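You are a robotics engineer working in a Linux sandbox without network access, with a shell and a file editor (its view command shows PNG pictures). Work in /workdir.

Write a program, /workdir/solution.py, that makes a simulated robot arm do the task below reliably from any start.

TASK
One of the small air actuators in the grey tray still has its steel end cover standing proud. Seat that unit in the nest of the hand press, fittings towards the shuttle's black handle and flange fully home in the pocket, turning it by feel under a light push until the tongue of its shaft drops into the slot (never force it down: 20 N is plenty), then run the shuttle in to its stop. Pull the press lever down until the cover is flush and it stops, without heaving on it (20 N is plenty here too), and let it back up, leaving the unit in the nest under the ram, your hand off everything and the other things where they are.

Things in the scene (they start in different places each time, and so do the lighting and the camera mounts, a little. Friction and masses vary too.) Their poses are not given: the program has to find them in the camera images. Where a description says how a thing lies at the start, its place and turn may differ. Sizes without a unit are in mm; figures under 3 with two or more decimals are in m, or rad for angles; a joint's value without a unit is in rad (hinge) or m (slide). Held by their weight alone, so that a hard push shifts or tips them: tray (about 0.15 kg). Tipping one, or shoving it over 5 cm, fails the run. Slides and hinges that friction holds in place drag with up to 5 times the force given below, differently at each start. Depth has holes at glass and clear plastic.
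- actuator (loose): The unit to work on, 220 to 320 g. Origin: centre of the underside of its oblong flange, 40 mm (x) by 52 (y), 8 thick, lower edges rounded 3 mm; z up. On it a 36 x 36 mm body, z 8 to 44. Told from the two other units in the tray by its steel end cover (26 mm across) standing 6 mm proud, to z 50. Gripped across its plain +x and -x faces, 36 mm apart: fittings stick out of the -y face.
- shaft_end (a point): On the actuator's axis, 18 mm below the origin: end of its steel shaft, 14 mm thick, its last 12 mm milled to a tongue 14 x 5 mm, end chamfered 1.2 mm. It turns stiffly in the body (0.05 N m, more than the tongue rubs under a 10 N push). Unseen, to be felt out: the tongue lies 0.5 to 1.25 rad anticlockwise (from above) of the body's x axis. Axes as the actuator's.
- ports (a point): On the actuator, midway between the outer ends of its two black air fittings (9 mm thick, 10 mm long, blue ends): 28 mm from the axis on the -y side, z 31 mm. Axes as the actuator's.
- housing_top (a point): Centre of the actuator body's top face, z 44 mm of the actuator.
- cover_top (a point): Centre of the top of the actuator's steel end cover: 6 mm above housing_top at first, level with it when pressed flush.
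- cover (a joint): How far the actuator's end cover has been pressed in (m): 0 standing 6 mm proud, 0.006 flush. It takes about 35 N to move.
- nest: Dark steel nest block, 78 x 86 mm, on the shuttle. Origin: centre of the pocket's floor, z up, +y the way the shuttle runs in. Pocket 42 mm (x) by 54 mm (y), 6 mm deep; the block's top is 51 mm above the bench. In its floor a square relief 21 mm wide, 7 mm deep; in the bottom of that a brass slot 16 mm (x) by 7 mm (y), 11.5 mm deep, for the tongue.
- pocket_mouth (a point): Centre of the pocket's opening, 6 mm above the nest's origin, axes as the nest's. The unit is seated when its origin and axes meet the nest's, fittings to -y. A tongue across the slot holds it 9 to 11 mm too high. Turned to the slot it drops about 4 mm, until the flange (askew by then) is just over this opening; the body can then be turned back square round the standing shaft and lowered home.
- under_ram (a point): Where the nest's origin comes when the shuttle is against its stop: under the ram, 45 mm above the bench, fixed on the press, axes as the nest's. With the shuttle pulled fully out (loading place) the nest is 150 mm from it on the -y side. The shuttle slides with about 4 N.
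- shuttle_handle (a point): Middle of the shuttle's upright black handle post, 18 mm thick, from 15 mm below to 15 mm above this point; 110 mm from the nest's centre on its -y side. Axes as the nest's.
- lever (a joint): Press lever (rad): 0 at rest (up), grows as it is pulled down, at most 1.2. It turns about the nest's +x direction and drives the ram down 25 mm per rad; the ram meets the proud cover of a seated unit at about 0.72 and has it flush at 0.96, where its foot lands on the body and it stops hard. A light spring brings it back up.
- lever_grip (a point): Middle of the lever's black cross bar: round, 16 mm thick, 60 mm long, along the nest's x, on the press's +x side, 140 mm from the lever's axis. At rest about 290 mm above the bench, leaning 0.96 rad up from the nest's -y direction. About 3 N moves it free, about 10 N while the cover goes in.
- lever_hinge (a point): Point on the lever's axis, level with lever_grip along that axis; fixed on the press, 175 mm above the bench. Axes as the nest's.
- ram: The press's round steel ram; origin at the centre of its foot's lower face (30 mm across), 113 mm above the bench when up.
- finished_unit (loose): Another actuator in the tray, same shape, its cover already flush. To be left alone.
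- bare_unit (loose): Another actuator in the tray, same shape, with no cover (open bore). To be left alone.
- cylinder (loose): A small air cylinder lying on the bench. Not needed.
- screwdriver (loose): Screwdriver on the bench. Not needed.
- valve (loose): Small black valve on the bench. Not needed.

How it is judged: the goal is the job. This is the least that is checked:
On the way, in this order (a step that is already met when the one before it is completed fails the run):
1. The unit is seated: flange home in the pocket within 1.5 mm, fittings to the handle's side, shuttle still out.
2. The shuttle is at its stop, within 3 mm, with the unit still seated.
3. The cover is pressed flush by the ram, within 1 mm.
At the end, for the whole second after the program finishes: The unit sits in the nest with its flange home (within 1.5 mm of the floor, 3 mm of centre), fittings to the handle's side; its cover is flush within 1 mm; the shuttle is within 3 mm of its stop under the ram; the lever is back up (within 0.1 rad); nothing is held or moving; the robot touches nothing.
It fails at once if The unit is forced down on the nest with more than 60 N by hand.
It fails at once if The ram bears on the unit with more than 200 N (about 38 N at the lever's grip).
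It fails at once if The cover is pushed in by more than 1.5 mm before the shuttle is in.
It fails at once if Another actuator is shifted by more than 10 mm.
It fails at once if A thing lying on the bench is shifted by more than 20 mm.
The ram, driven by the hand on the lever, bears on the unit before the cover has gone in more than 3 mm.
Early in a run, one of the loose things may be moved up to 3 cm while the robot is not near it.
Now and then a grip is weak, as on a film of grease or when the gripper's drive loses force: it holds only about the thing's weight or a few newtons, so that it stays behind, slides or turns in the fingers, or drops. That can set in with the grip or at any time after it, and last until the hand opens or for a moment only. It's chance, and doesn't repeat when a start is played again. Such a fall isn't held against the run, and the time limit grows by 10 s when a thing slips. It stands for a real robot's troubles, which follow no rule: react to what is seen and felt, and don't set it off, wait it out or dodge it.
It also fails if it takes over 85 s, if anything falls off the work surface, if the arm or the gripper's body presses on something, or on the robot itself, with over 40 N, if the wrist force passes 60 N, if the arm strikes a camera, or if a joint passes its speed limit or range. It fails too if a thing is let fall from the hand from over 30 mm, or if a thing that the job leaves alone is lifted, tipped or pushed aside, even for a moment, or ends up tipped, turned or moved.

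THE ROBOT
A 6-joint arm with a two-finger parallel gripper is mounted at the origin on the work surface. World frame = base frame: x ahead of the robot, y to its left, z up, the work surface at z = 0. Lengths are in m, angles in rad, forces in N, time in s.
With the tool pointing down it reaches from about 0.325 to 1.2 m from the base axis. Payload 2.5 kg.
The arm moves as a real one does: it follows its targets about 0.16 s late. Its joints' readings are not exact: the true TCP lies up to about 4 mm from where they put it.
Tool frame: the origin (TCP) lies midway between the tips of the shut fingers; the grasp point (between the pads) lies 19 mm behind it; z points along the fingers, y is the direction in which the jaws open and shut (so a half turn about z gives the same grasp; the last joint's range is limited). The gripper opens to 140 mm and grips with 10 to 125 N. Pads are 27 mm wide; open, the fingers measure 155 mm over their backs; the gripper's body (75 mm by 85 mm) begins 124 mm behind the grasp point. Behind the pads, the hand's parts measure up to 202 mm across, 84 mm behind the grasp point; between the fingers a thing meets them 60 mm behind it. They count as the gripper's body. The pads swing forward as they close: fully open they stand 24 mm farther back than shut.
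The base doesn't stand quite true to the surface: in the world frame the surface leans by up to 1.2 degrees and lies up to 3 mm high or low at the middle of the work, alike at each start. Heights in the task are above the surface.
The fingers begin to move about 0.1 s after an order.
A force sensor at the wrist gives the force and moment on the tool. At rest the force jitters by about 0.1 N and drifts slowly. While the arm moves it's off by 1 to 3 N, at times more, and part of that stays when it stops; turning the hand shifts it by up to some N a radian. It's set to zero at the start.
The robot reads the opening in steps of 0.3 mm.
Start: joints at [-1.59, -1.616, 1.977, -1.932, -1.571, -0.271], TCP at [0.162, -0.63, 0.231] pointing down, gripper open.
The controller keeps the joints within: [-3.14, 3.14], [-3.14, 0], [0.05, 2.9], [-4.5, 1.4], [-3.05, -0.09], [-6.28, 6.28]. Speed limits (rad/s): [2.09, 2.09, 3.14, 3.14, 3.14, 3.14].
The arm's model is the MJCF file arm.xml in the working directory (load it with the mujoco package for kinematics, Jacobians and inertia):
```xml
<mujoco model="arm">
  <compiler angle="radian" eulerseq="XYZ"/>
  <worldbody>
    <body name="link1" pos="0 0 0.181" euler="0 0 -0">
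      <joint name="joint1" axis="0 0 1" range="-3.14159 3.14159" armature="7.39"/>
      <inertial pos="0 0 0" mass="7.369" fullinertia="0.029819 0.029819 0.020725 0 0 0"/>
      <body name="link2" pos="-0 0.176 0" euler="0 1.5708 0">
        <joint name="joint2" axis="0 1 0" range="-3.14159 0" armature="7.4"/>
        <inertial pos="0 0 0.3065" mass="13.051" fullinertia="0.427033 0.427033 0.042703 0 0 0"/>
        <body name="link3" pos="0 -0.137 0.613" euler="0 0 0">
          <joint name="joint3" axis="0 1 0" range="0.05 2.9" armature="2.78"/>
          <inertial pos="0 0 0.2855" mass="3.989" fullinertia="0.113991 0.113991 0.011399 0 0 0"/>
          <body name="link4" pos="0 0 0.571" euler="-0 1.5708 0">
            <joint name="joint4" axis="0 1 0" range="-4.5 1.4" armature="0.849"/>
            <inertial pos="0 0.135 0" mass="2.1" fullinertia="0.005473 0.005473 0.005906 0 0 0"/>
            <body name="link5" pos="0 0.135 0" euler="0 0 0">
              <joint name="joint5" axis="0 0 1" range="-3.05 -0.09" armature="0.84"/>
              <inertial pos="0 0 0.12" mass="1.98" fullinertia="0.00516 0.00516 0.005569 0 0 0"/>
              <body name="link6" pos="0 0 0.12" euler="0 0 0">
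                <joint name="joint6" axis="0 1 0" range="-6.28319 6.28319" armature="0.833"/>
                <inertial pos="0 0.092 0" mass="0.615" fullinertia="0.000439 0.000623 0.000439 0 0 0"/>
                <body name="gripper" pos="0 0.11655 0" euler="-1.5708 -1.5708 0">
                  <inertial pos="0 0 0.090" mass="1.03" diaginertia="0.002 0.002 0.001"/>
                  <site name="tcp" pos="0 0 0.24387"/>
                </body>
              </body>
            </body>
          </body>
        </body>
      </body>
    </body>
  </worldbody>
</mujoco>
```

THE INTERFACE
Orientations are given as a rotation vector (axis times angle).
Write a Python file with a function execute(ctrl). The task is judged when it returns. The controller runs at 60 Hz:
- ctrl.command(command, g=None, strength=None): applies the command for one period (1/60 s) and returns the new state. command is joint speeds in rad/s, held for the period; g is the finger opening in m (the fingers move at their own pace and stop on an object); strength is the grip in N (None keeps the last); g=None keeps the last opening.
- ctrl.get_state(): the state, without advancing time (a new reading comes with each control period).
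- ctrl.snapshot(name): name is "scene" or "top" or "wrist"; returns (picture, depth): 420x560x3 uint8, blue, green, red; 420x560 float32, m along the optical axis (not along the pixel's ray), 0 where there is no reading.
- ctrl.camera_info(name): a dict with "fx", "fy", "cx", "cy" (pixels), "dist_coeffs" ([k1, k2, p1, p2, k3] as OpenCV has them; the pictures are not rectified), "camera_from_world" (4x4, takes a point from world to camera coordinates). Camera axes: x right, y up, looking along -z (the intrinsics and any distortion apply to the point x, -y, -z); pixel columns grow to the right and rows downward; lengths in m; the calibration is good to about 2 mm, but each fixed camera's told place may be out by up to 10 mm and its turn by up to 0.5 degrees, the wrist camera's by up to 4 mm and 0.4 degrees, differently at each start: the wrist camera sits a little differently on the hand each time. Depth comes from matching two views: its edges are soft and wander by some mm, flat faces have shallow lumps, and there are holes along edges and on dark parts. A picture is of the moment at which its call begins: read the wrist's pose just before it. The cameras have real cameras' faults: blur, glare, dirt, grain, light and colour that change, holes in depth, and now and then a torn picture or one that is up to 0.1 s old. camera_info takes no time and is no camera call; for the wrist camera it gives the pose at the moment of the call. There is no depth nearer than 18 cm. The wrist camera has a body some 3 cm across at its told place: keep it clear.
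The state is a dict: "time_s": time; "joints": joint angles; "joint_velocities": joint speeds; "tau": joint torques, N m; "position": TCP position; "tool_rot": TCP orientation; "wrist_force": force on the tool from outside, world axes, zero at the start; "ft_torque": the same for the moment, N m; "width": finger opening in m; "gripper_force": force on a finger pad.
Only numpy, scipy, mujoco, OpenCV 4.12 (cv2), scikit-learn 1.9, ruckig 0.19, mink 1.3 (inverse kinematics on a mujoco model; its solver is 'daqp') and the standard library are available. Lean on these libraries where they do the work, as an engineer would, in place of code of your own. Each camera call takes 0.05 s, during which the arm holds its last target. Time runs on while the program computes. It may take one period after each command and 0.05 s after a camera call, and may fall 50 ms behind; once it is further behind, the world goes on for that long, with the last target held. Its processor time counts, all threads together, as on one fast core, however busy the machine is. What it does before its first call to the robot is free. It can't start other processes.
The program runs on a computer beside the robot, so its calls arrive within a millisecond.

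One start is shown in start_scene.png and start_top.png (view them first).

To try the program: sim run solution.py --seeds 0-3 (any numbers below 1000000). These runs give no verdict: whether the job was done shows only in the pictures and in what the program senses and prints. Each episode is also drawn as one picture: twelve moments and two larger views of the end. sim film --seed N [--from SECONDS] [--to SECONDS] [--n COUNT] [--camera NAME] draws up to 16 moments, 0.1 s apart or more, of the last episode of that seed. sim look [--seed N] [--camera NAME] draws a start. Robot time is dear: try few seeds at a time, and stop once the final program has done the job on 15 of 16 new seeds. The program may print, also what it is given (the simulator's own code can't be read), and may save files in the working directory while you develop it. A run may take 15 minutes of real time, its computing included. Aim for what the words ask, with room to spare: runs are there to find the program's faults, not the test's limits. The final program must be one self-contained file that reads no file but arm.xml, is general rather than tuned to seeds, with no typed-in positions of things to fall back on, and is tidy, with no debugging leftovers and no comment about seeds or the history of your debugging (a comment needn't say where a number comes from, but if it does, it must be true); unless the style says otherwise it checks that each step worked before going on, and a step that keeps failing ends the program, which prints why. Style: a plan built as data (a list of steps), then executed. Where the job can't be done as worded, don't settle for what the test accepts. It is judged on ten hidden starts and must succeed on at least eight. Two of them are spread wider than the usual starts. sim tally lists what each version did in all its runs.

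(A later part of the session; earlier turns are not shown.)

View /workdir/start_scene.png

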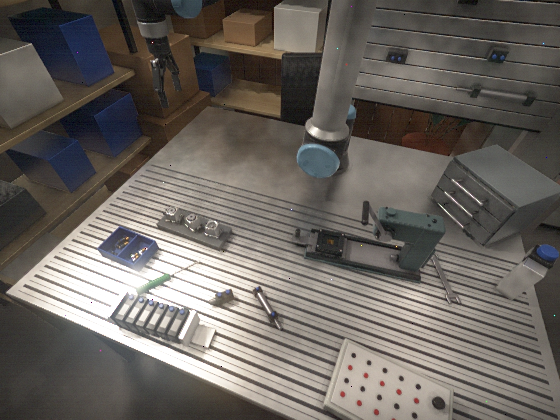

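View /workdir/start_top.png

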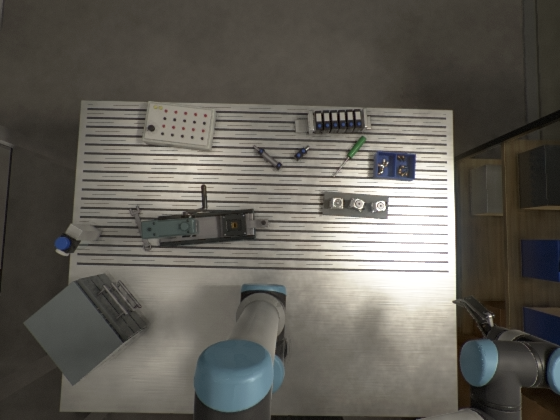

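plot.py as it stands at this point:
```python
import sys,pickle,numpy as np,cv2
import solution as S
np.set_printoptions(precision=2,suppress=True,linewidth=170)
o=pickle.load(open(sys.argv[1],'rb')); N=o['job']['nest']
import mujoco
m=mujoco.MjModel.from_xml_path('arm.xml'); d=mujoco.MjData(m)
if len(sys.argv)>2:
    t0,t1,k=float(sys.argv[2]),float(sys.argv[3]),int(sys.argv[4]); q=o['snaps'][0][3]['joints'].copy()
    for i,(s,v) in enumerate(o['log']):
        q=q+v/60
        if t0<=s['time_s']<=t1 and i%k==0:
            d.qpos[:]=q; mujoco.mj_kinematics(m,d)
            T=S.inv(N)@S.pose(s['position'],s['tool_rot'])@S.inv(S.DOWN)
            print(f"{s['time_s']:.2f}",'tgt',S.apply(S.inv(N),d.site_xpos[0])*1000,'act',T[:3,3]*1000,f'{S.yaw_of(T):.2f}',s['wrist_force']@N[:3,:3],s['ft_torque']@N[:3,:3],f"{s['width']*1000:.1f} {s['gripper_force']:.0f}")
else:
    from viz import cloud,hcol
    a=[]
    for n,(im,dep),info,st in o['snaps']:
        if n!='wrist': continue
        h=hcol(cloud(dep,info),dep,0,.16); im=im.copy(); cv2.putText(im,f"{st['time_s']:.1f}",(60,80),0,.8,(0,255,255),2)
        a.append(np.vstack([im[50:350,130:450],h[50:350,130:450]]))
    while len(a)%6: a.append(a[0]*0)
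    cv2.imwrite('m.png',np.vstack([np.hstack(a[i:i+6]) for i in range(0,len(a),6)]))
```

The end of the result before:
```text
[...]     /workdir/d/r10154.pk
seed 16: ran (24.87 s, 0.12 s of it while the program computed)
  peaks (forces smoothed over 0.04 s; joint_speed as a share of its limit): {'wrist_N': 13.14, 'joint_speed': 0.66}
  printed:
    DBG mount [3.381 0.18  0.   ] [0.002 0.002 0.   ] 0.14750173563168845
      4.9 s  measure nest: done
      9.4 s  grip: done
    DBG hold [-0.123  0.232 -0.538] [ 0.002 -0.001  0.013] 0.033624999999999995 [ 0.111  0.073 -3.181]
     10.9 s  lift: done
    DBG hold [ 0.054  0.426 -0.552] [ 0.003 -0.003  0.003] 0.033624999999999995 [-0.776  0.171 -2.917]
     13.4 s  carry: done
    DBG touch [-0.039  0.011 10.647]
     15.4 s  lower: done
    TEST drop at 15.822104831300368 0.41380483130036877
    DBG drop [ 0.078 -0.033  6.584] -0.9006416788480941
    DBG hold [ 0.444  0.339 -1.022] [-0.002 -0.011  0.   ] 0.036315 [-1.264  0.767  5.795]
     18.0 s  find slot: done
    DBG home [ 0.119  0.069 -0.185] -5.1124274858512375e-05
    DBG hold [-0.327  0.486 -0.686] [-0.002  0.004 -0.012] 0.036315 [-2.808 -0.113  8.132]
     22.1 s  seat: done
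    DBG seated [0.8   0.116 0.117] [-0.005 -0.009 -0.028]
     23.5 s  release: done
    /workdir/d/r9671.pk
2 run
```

```bash
cd /workdir; python plot.py d/r10154.pk 9.7 11.2 2 | cut -c1-150; echo; python plot.py d/r10154.pk 17.7 18.9 3| cut -c1-150; echo;  python plot.py d/r10154.pk 25.3 26.5 3| cut -c1-150
```

```text
9.70 tgt [  59.56 -462.92   -3.51] act [  59.4  -462.81   -1.6 ] 0.27 [ 0.04  0.06 -0.5 ] [ 0.01 -0.01 -0.01] 54.9 0
9.73 tgt [  59.56 -462.92   -3.51] act [  59.41 -462.82   -2.27] 0.27 [-0.17 -0.04  0.02] [-0.01 -0.03 -0.01] 54.9 0
9.77 tgt [  59.56 -462.92   -3.51] act [  59.44 -462.84   -2.7 ] 0.27 [-0.01 -0.39 -0.27] [-0.   -0.03 -0.01] 54.9 0
9.80 tgt [  59.56 -462.92   -3.51] act [  59.47 -462.86   -2.99] 0.27 [ 0.33 -0.18  0.05] [-0.01 -0.03 -0.01] 54.9 0
9.83 tgt [  59.56 -462.92   -3.51] act [  59.49 -462.87   -3.17] 0.27 [ 0.02 -0.23  0.15] [-0.   -0.02 -0.  ] 54.9 0
9.87 tgt [  59.56 -462.92   -3.51] act [  59.51 -462.88   -3.29] 0.27 [-0.17  0.16  0.37] [-0.01 -0.02 -0.01] 54.9 0
9.90 tgt [  59.56 -462.92   -3.51] act [  59.53 -462.89   -3.36] 0.27 [-0.    0.03  0.21] [-0.01 -0.02  0.  ] 54.9 0
9.93 tgt [  59.56 -462.92   -3.51] act [  59.54 -462.9    -3.41] 0.27 [-0.14 -0.02  0.25] [-0.   -0.03 -0.01] 54.9 0
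9.97 tgt [  59.56 -462.92   -3.51] act [  59.55 -462.91   -3.44] 0.27 [-0.03  0.06  0.33] [ 0.   -0.02 -0.01] 54.9 0
10.00 tgt [  59.56 -462.92   -3.51] act [  59.56 -462.91   -3.46] 0.27 [-0.08  0.04  0.23] [-0.01 -0.03  0.  ] 54.9 0
10.03 tgt [  59.56 -462.92   -3.51] act [  59.56 -462.91   -3.48] 0.27 [ 0.01 -0.04  0.35] [ 0.01 -0.03 -0.  ] 54.9 0
10.07 tgt [  59.56 -462.92   -3.51] act [  59.56 -462.91   -3.49] 0.27 [-0.1   0.02  0.34] [-0.   -0.03 -0.  ] 54.9 0
10.10 tgt [  59.56 -462.92   -3.51] act [  59.56 -462.92   -3.49] 0.27 [-0.06 -0.07  0.4 ] [-0.01 -0.03  0.  ] 52.7 0
10.13 tgt [  59.56 -462.92   -3.51] act [  59.57 -462.92   -3.49] 0.27 [-0.05 -0.04  0.31] [-0.01 -0.03 -0.  ] 45.2 0
10.17 tgt [  59.56 -462.92   -3.51] act [  59.57 -462.92   -3.5 ] 0.27 [-0.13 -0.04  0.28] [-0.   -0.03 -0.  ] 36.9 0
10.20 tgt [  59.56 -462.92   -3.51] act [  59.94 -463.21   -3.1 ] 0.27 [ 0.36 -0.35 -0.34] [-0.03  0.03  0.01] 33.6 59
10.23 tgt [  59.56 -462.92   -3.51] act [  59.9  -463.19   -3.16] 0.27 [ 0.51 -0.89  5.98] [-0.32 -0.25  0.  ] 33.6 60
10.27 tgt [  59.56 -462.92   -3.51] act [  59.91 -463.2    -3.16] 0.27 [ 0.22 -0.33  4.45] [-0.1  -0.03  0.02] 33.6 60
10.30 tgt [  59.56 -462.92   -3.51] act [  59.91 -463.2    -3.16] 0.27 [ 0.22 -0.23  4.85] [-0.12 -0.03  0.01] 33.6 60
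10.33 tgt [  59.56 -462.92   -3.51] act [  59.91 -463.2    -3.16] 0.27 [ 0.26 -0.35  4.72] [-0.11 -0.03  0.01] 33.6 60
10.37 tgt [  59.56 -462.92   -3.45] act [  59.91 -463.19   -3.16] 0.27 [ 0.59 -0.43  4.75] [-0.19 -0.22 -0.01] 33.6 60
10.40 tgt [  59.56 -462.92   -3.09] act [  59.91 -463.19   -3.16] 0.27 [ 0.33 -0.24  4.19] [-0.13 -0.1  -0.01] 33.6 60
10.43 tgt [  59.56 -462.92   -2.2 ] act [  59.87 -463.16   -3.18] 0.27 [ 0.38  0.12 -1.11] [-0.05 -0.1   0.  ] 34.7 30
10.47 tgt [  59.56 -462.92   -0.62] act [  59.64 -462.98   -3.27] 0.27 [ 0.26  0.1  -0.93] [-0.03 -0.06  0.  ] 35.5 11
10.50 tgt [  59.56 -462.92    1.74] act [  59.51 -462.87   -3.09] 0.27 [ 0.44  0.2  -0.52] [ 0.02 -0.14  0.  ] 35.8 6
10.53 tgt [  59.56 -462.92    4.92] act [  59.47 -462.83   -2.52] 0.27 [ 0.09  0.1  -0.84] [ 0.03 -0.15  0.  ] 35.8 5
10.57 tgt [  59.56 -462.92    8.88] act [  59.43 -462.8    -1.5 ] 0.27 [ 0.47  0.64 -0.86] [ 0.04 -0.14  0.01] 35.8 5
10.60 tgt [  59.56 -462.92   13.57] act [  59.43 -462.79    0.1 ] 0.27 [ 0.91 -0.35 -0.88] [-0.16 -0.23  0.01] 33.1 65
10.63 tgt [  59.56 -462.92   18.89] act [  59.34 -462.73    2.24] 0.27 [-0.41  1.13 -3.7 ] [ 0.   -0.03 -0.  ] 33.1 65
10.67 tgt [  59.56 -462.92   24.7 ] act [  59.24 -462.65    5.02] 0.27 [-0.25  0.9  -3.95] [0.01 0.   0.  ] 33.1 65
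10.70 tgt [  59.56 -462.92   30.85] act [  59.2  -462.64    8.52] 0.27 [ 0.78 -0.18 -3.09] [ 0.01 -0.    0.  ] 33.1 65
10.73 tgt [  59.56 -462.92   37.18] act [  59.21 -462.66   12.67] 0.27 [ 0.52  0.07 -2.96] [-0.   -0.03  0.01] 33.1 65
10.77 tgt [  59.56 -462.93   43.5 ] act [  59.26 -462.7    17.41] 0.27 [ 0.57 -0.4  -2.69] [ 0.01 -0.02 -0.01] 33.1 65
10.80 tgt [  59.56 -462.93   49.66] act [  59.32 -462.75   22.63] 0.27 [ 0.16 -0.15 -2.6 ] [-0.01 -0.02 -0.  ] 33.1 65
10.83 tgt [  59.56 -462.93   55.47] act [  59.39 -462.8    28.2 ] 0.27 [ 1.05  0.25 -2.07] [-0.01 -0.03  0.  ] 33.1 65
10.87 tgt [  59.56 -462.94   60.78] act [  59.47 -462.86   33.99] 0.27 [ 0.54 -0.13 -2.83] [ 0.01 -0.02  0.01] 33.1 65
10.90 tgt [  59.56 -462.94   65.47] act [  59.55 -462.92   39.85] 0.27 [ 0.34  0.34 -2.78] [-0.   -0.03 -0.01] 33.1 65
10.93 tgt [  59.56 -462.94   69.43] act [  59.62 -462.97   45.62] 0.27 [ 0.37 -0.73 -2.77] [-0.   -0.01  0.  ] 33.1 65
10.97 tgt [  59.57 -462.94   72.61] act [  59.68 -463.01   51.16] 0.27 [-1.24  0.56 -2.67] [ 0.   -0.02  0.  ] 33.1 65
11.00 tgt [  59.57 -462.94   74.97] act [  59.73 -463.05   56.32] 0.27 [ 0.16  2.   -1.82] [-0.01 -0.02 -0.  ] 33.1 65
11.03 tgt [  59.57 -462.95   76.55] act [  59.77 -463.08   60.99] 0.27 [-0.32  1.31 -2.53] [-0.01 -0.02  0.  ] 33.1 65
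11.07 tgt [  59.57 -462.95   77.44] act [  59.79 -463.09   65.06] 0.27 [-0.68  0.56 -1.19] [ 0.   -0.02 -0.  ] 33.1 65
11.10 tgt [  59.57 -462.95   77.8 ] act [  59.8  -463.1    68.48] 0.27 [-0.44 -0.03 -1.32] [-0.   -0.02 -0.  ] 33.1 65
11.13 tgt [  59.57 -462.95   77.85] act [  59.79 -463.09   71.2 ] 0.27 [-0.29  0.33 -0.67] [-0.   -0.02  0.  ] 33.1 65
11.17 tgt [  59.57 -462.95   77.85] act [  59.77 -463.07   73.27] 0.27 [-0.29  0.67 -0.43] [-0.   -0.02 -0.  ] 33.1 65
11.20 tgt [  59.57 -462.95   77.85] act [  59.73 -463.05   74.75] 0.27 [ 0.09  0.53 -0.62] [-0.   -0.02  0.  ] 33.1 65

17.73 tgt [  59.97 -462.95   -3.46] act [  59.96 -462.94   -3.42] 0.28 [ 0.06 -0.02  0.25] [-0.01 -0.03 -0.01] 54.9 0
17.78 tgt [  59.97 -462.95   -3.46] act [  59.97 -462.95   -3.43] 0.28 [ 0.06 -0.26  0.33] [-0.   -0.02 -0.  ] 54.9 0
17.83 tgt [  59.97 -462.95   -3.46] act [  59.97 -462.95   -3.44] 0.28 [ 0.16 -0.13  0.19] [-0.   -0.02  0.  ] 52.7 0
17.88 tgt [  59.97 -462.95   -3.46] act [  59.97 -462.95   -3.45] 0.28 [-0.02 -0.13  0.27] [-0.   -0.02 -0.  ] 40.9 0
17.93 tgt [  59.97 -462.95   -3.46] act [  60.34 -463.24   -3.05] 0.28 [ 0.17 -0.56 -0.4 ] [-0.02  0.08 -0.01] 33.6 59
17.98 tgt [  59.97 -462.95   -3.46] act [  60.31 -463.23   -3.11] 0.28 [ 0.3  -0.38  4.35] [-0.12 -0.04  0.  ] 33.6 60
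18.03 tgt [  59.97 -462.95   -3.46] act [  60.31 -463.23   -3.11] 0.28 [ 0.24 -0.39  4.69] [-0.11 -0.05  0.01] 33.6 60
18.08 tgt [  59.97 -462.95   -3.46] act [  60.31 -463.23   -3.11] 0.28 [ 0.21 -0.48  4.77] [-0.12 -0.04 -0.01] 33.6 60
18.13 tgt [  59.97 -462.95   -3.05] act [  60.31 -463.22   -3.12] 0.28 [ 0.56 -0.76  4.06] [-0.19 -0.18 -0.  ] 33.6 60
18.18 tgt [  59.97 -462.95   -1.46] act [  60.26 -463.18   -3.11] 0.28 [ 0.36 -0.55 -1.92] [-0.03 -0.08  0.  ] 34.7 30
18.23 tgt [  59.97 -462.95    1.79] act [  59.92 -462.91   -3.04] 0.28 [ 0.4  -0.1  -1.53] [-0.   -0.09 -0.  ] 35.5 11
18.28 tgt [  59.97 -462.95    6.84] act [  59.83 -462.83   -2.05] 0.28 [ 0.16  0.31 -1.65] [ 0.03 -0.12 -0.  ] 35.8 8
18.33 tgt [  59.96 -462.95   13.61] act [  59.81 -462.8     0.12] 0.28 [ 0.9  -1.04 -2.14] [-0.16 -0.22  0.  ] 33.1 65
18.38 tgt [  59.96 -462.95   21.77] act [  59.67 -462.7     3.57] 0.28 [ 0.54 -0.43 -3.55] [ 0.01  0.   -0.  ] 33.1 65
18.43 tgt [  59.96 -462.95   30.88] act [  59.6  -462.67    8.55] 0.28 [ 1.25 -0.91 -4.15] [ 0.   -0.01  0.01] 33.1 65
18.48 tgt [  59.96 -462.96   40.37] act [  59.64 -462.71   15.01] 0.28 [ 0.84 -0.02 -3.21] [-0.01 -0.02 -0.  ] 33.1 65
18.53 tgt [  59.96 -462.96   49.67] act [  59.72 -462.78   22.66] 0.28 [ 0.76 -0.11 -3.68] [-0.01 -0.01  0.  ] 33.1 65
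18.58 tgt [  59.96 -462.97   58.21] act [  59.84 -462.87   31.1 ] 0.28 [-1.44 -0.81 -3.72] [-0.01 -0.02 -0.01] 33.1 65
18.63 tgt [  59.97 -462.97   65.48] act [  59.95 -462.95   39.87] 0.28 [-0.24  1.78 -2.38] [-0.   -0.02 -0.  ] 33.1 65
18.68 tgt [  59.97 -462.97   71.12] act [  60.06 -463.03   48.44] 0.28 [ 1.53  0.29 -0.19] [-0.   -0.02  0.  ] 33.1 65
18.73 tgt [  59.97 -462.98   74.97] act [  60.14 -463.08   56.33] 0.28 [ 0.59  0.05 -1.07] [-0.01 -0.03 -0.01] 33.1 65
18.78 tgt [  59.97 -462.98   77.07] act [  60.19 -463.12   63.11] 0.28 [-0.63 -0.1  -1.01] [ 0.   -0.02  0.01] 33.1 65
18.83 tgt [  59.97 -462.98   77.8 ] act [  60.21 -463.13   68.48] 0.28 [-0.89  0.38 -1.  ] [-0.   -0.01  0.01] 33.1 65
18.88 tgt [  59.97 -462.98   77.85] act [  60.19 -463.12   72.32] 0.28 [-1.74  0.69 -1.76] [ 0.   -0.02 -0.01] 33.1 65

25.33 tgt [  60.32 -462.87   -3.53] act [  60.27 -462.84   -3.31] 0.29 [-0.09  0.14  0.32] [-0.   -0.02  0.01] 54.9 0
25.38 tgt [  60.32 -462.87   -3.53] act [  60.29 -462.85   -3.41] 0.29 [0.13 0.02 0.32] [-0.01 -0.02  0.01] 54.9 0
25.43 tgt [  60.32 -462.87   -3.53] act [  60.3  -462.86   -3.47] 0.29 [0.02 0.17 0.45] [-0.01 -0.01 -0.  ] 54.9 0
25.48 tgt [  60.32 -462.87   -3.53] act [  60.31 -462.86   -3.49] 0.29 [0.12 0.07 0.22] [-0.01 -0.03  0.  ] 54.9 0
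25.53 tgt [  60.32 -462.87   -3.53] act [  60.32 -462.87   -3.51] 0.29 [0.15 0.05 0.28] [-0.   -0.02  0.01] 54.9 0
25.58 tgt [  60.32 -462.87   -3.53] act [  60.32 -462.87   -3.51] 0.29 [0.18 0.02 0.28] [-0.   -0.02  0.  ] 49.0 0
25.63 tgt [  60.32 -462.87   -3.53] act [  60.32 -462.87   -3.52] 0.29 [0.42 0.31 0.65] [-0.    0.05  0.  ] 36.9 0
25.68 tgt [  60.32 -462.87   -3.53] act [  60.7  -463.16   -3.14] 0.29 [ 0.43 -0.67  2.58] [-0.16 -0.09 -0.  ] 33.6 60
25.73 tgt [  60.32 -462.87   -3.53] act [  60.68 -463.16   -3.17] 0.29 [ 0.38 -0.22  4.46] [-0.12 -0.08  0.  ] 33.6 60
25.78 tgt [  60.32 -462.87   -3.53] act [  60.69 -463.16   -3.16] 0.29 [ 0.39 -0.19  4.85] [-0.12 -0.09  0.  ] 33.6 60
25.83 tgt [  60.32 -462.87   -3.47] act [  60.68 -463.16   -3.17] 0.29 [ 0.43 -0.27  4.87] [-0.11 -0.08  0.  ] 33.6 60
25.88 tgt [  60.32 -462.87   -2.75] act [  60.68 -463.16   -3.16] 0.29 [ 0.57 -0.36  4.33] [-0.16 -0.17  0.  ] 33.6 60
25.93 tgt [  60.32 -462.87   -0.64] act [  60.61 -463.1    -3.11] 0.29 [ 0.71 -0.3   0.06] [-0.12 -0.17 -0.  ] 33.6 60
25.98 tgt [  60.32 -462.87    3.21] act [  60.26 -462.83   -2.85] 0.29 [ 0.23  0.34 -2.68] [ 0.02 -0.01  0.01] 33.6 59
26.03 tgt [  60.32 -462.87    8.86] act [  60.05 -462.66   -1.64] 0.29 [-0.13 -0.07 -2.4 ] [-0.   -0.01 -0.  ] 33.6 59
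26.08 tgt [  60.31 -462.87   16.14] act [  59.96 -462.59    0.9 ] 0.29 [-0.53  0.47 -2.82] [ 0.   -0.01  0.01] 33.6 59
26.13 tgt [  60.31 -462.87   24.68] act [  59.93 -462.56    4.94] 0.29 [ 0.75 -0.47 -2.7 ] [-0.   -0.01 -0.  ] 33.6 59
26.18 tgt [  60.31 -462.88   33.99] act [  59.94 -462.59   10.48] 0.29 [ 0.66 -0.59 -2.81] [ 0.   -0.02 -0.  ] 33.6 59
26.23 tgt [  60.31 -462.88   43.5 ] act [  60.01 -462.65   17.39] 0.29 [-0.82 -1.14 -3.57] [-0.01 -0.02  0.  ] 33.6 59
26.28 tgt [  60.31 -462.88   52.61] act [  60.11 -462.73   25.36] 0.29 [ 0.72 -0.74 -2.7 ] [-0.   -0.02 -0.  ] 33.6 59
26.33 tgt [  60.32 -462.89   60.78] act [  60.23 -462.81   33.98] 0.29 [ 0.6  -0.25 -1.81] [-0.01 -0.02  0.  ] 33.6 59
26.38 tgt [  60.32 -462.89   67.54] act [  60.34 -462.9    42.74] 0.29 [ 0.17 -1.04 -2.25] [-0.01 -0.02 -0.  ] 33.6 59
26.43 tgt [  60.32 -462.9    72.6 ] act [  60.44 -462.97   51.15] 0.29 [ 1.1  -1.06 -0.67] [ 0.   -0.02 -0.  ] 33.6 59
26.48 tgt [  60.32 -462.9    75.85] act [  60.51 -463.02   58.72] 0.29 [ 0.38 -0.5  -1.66] [-0.   -0.02 -0.01] 33.6 59
```

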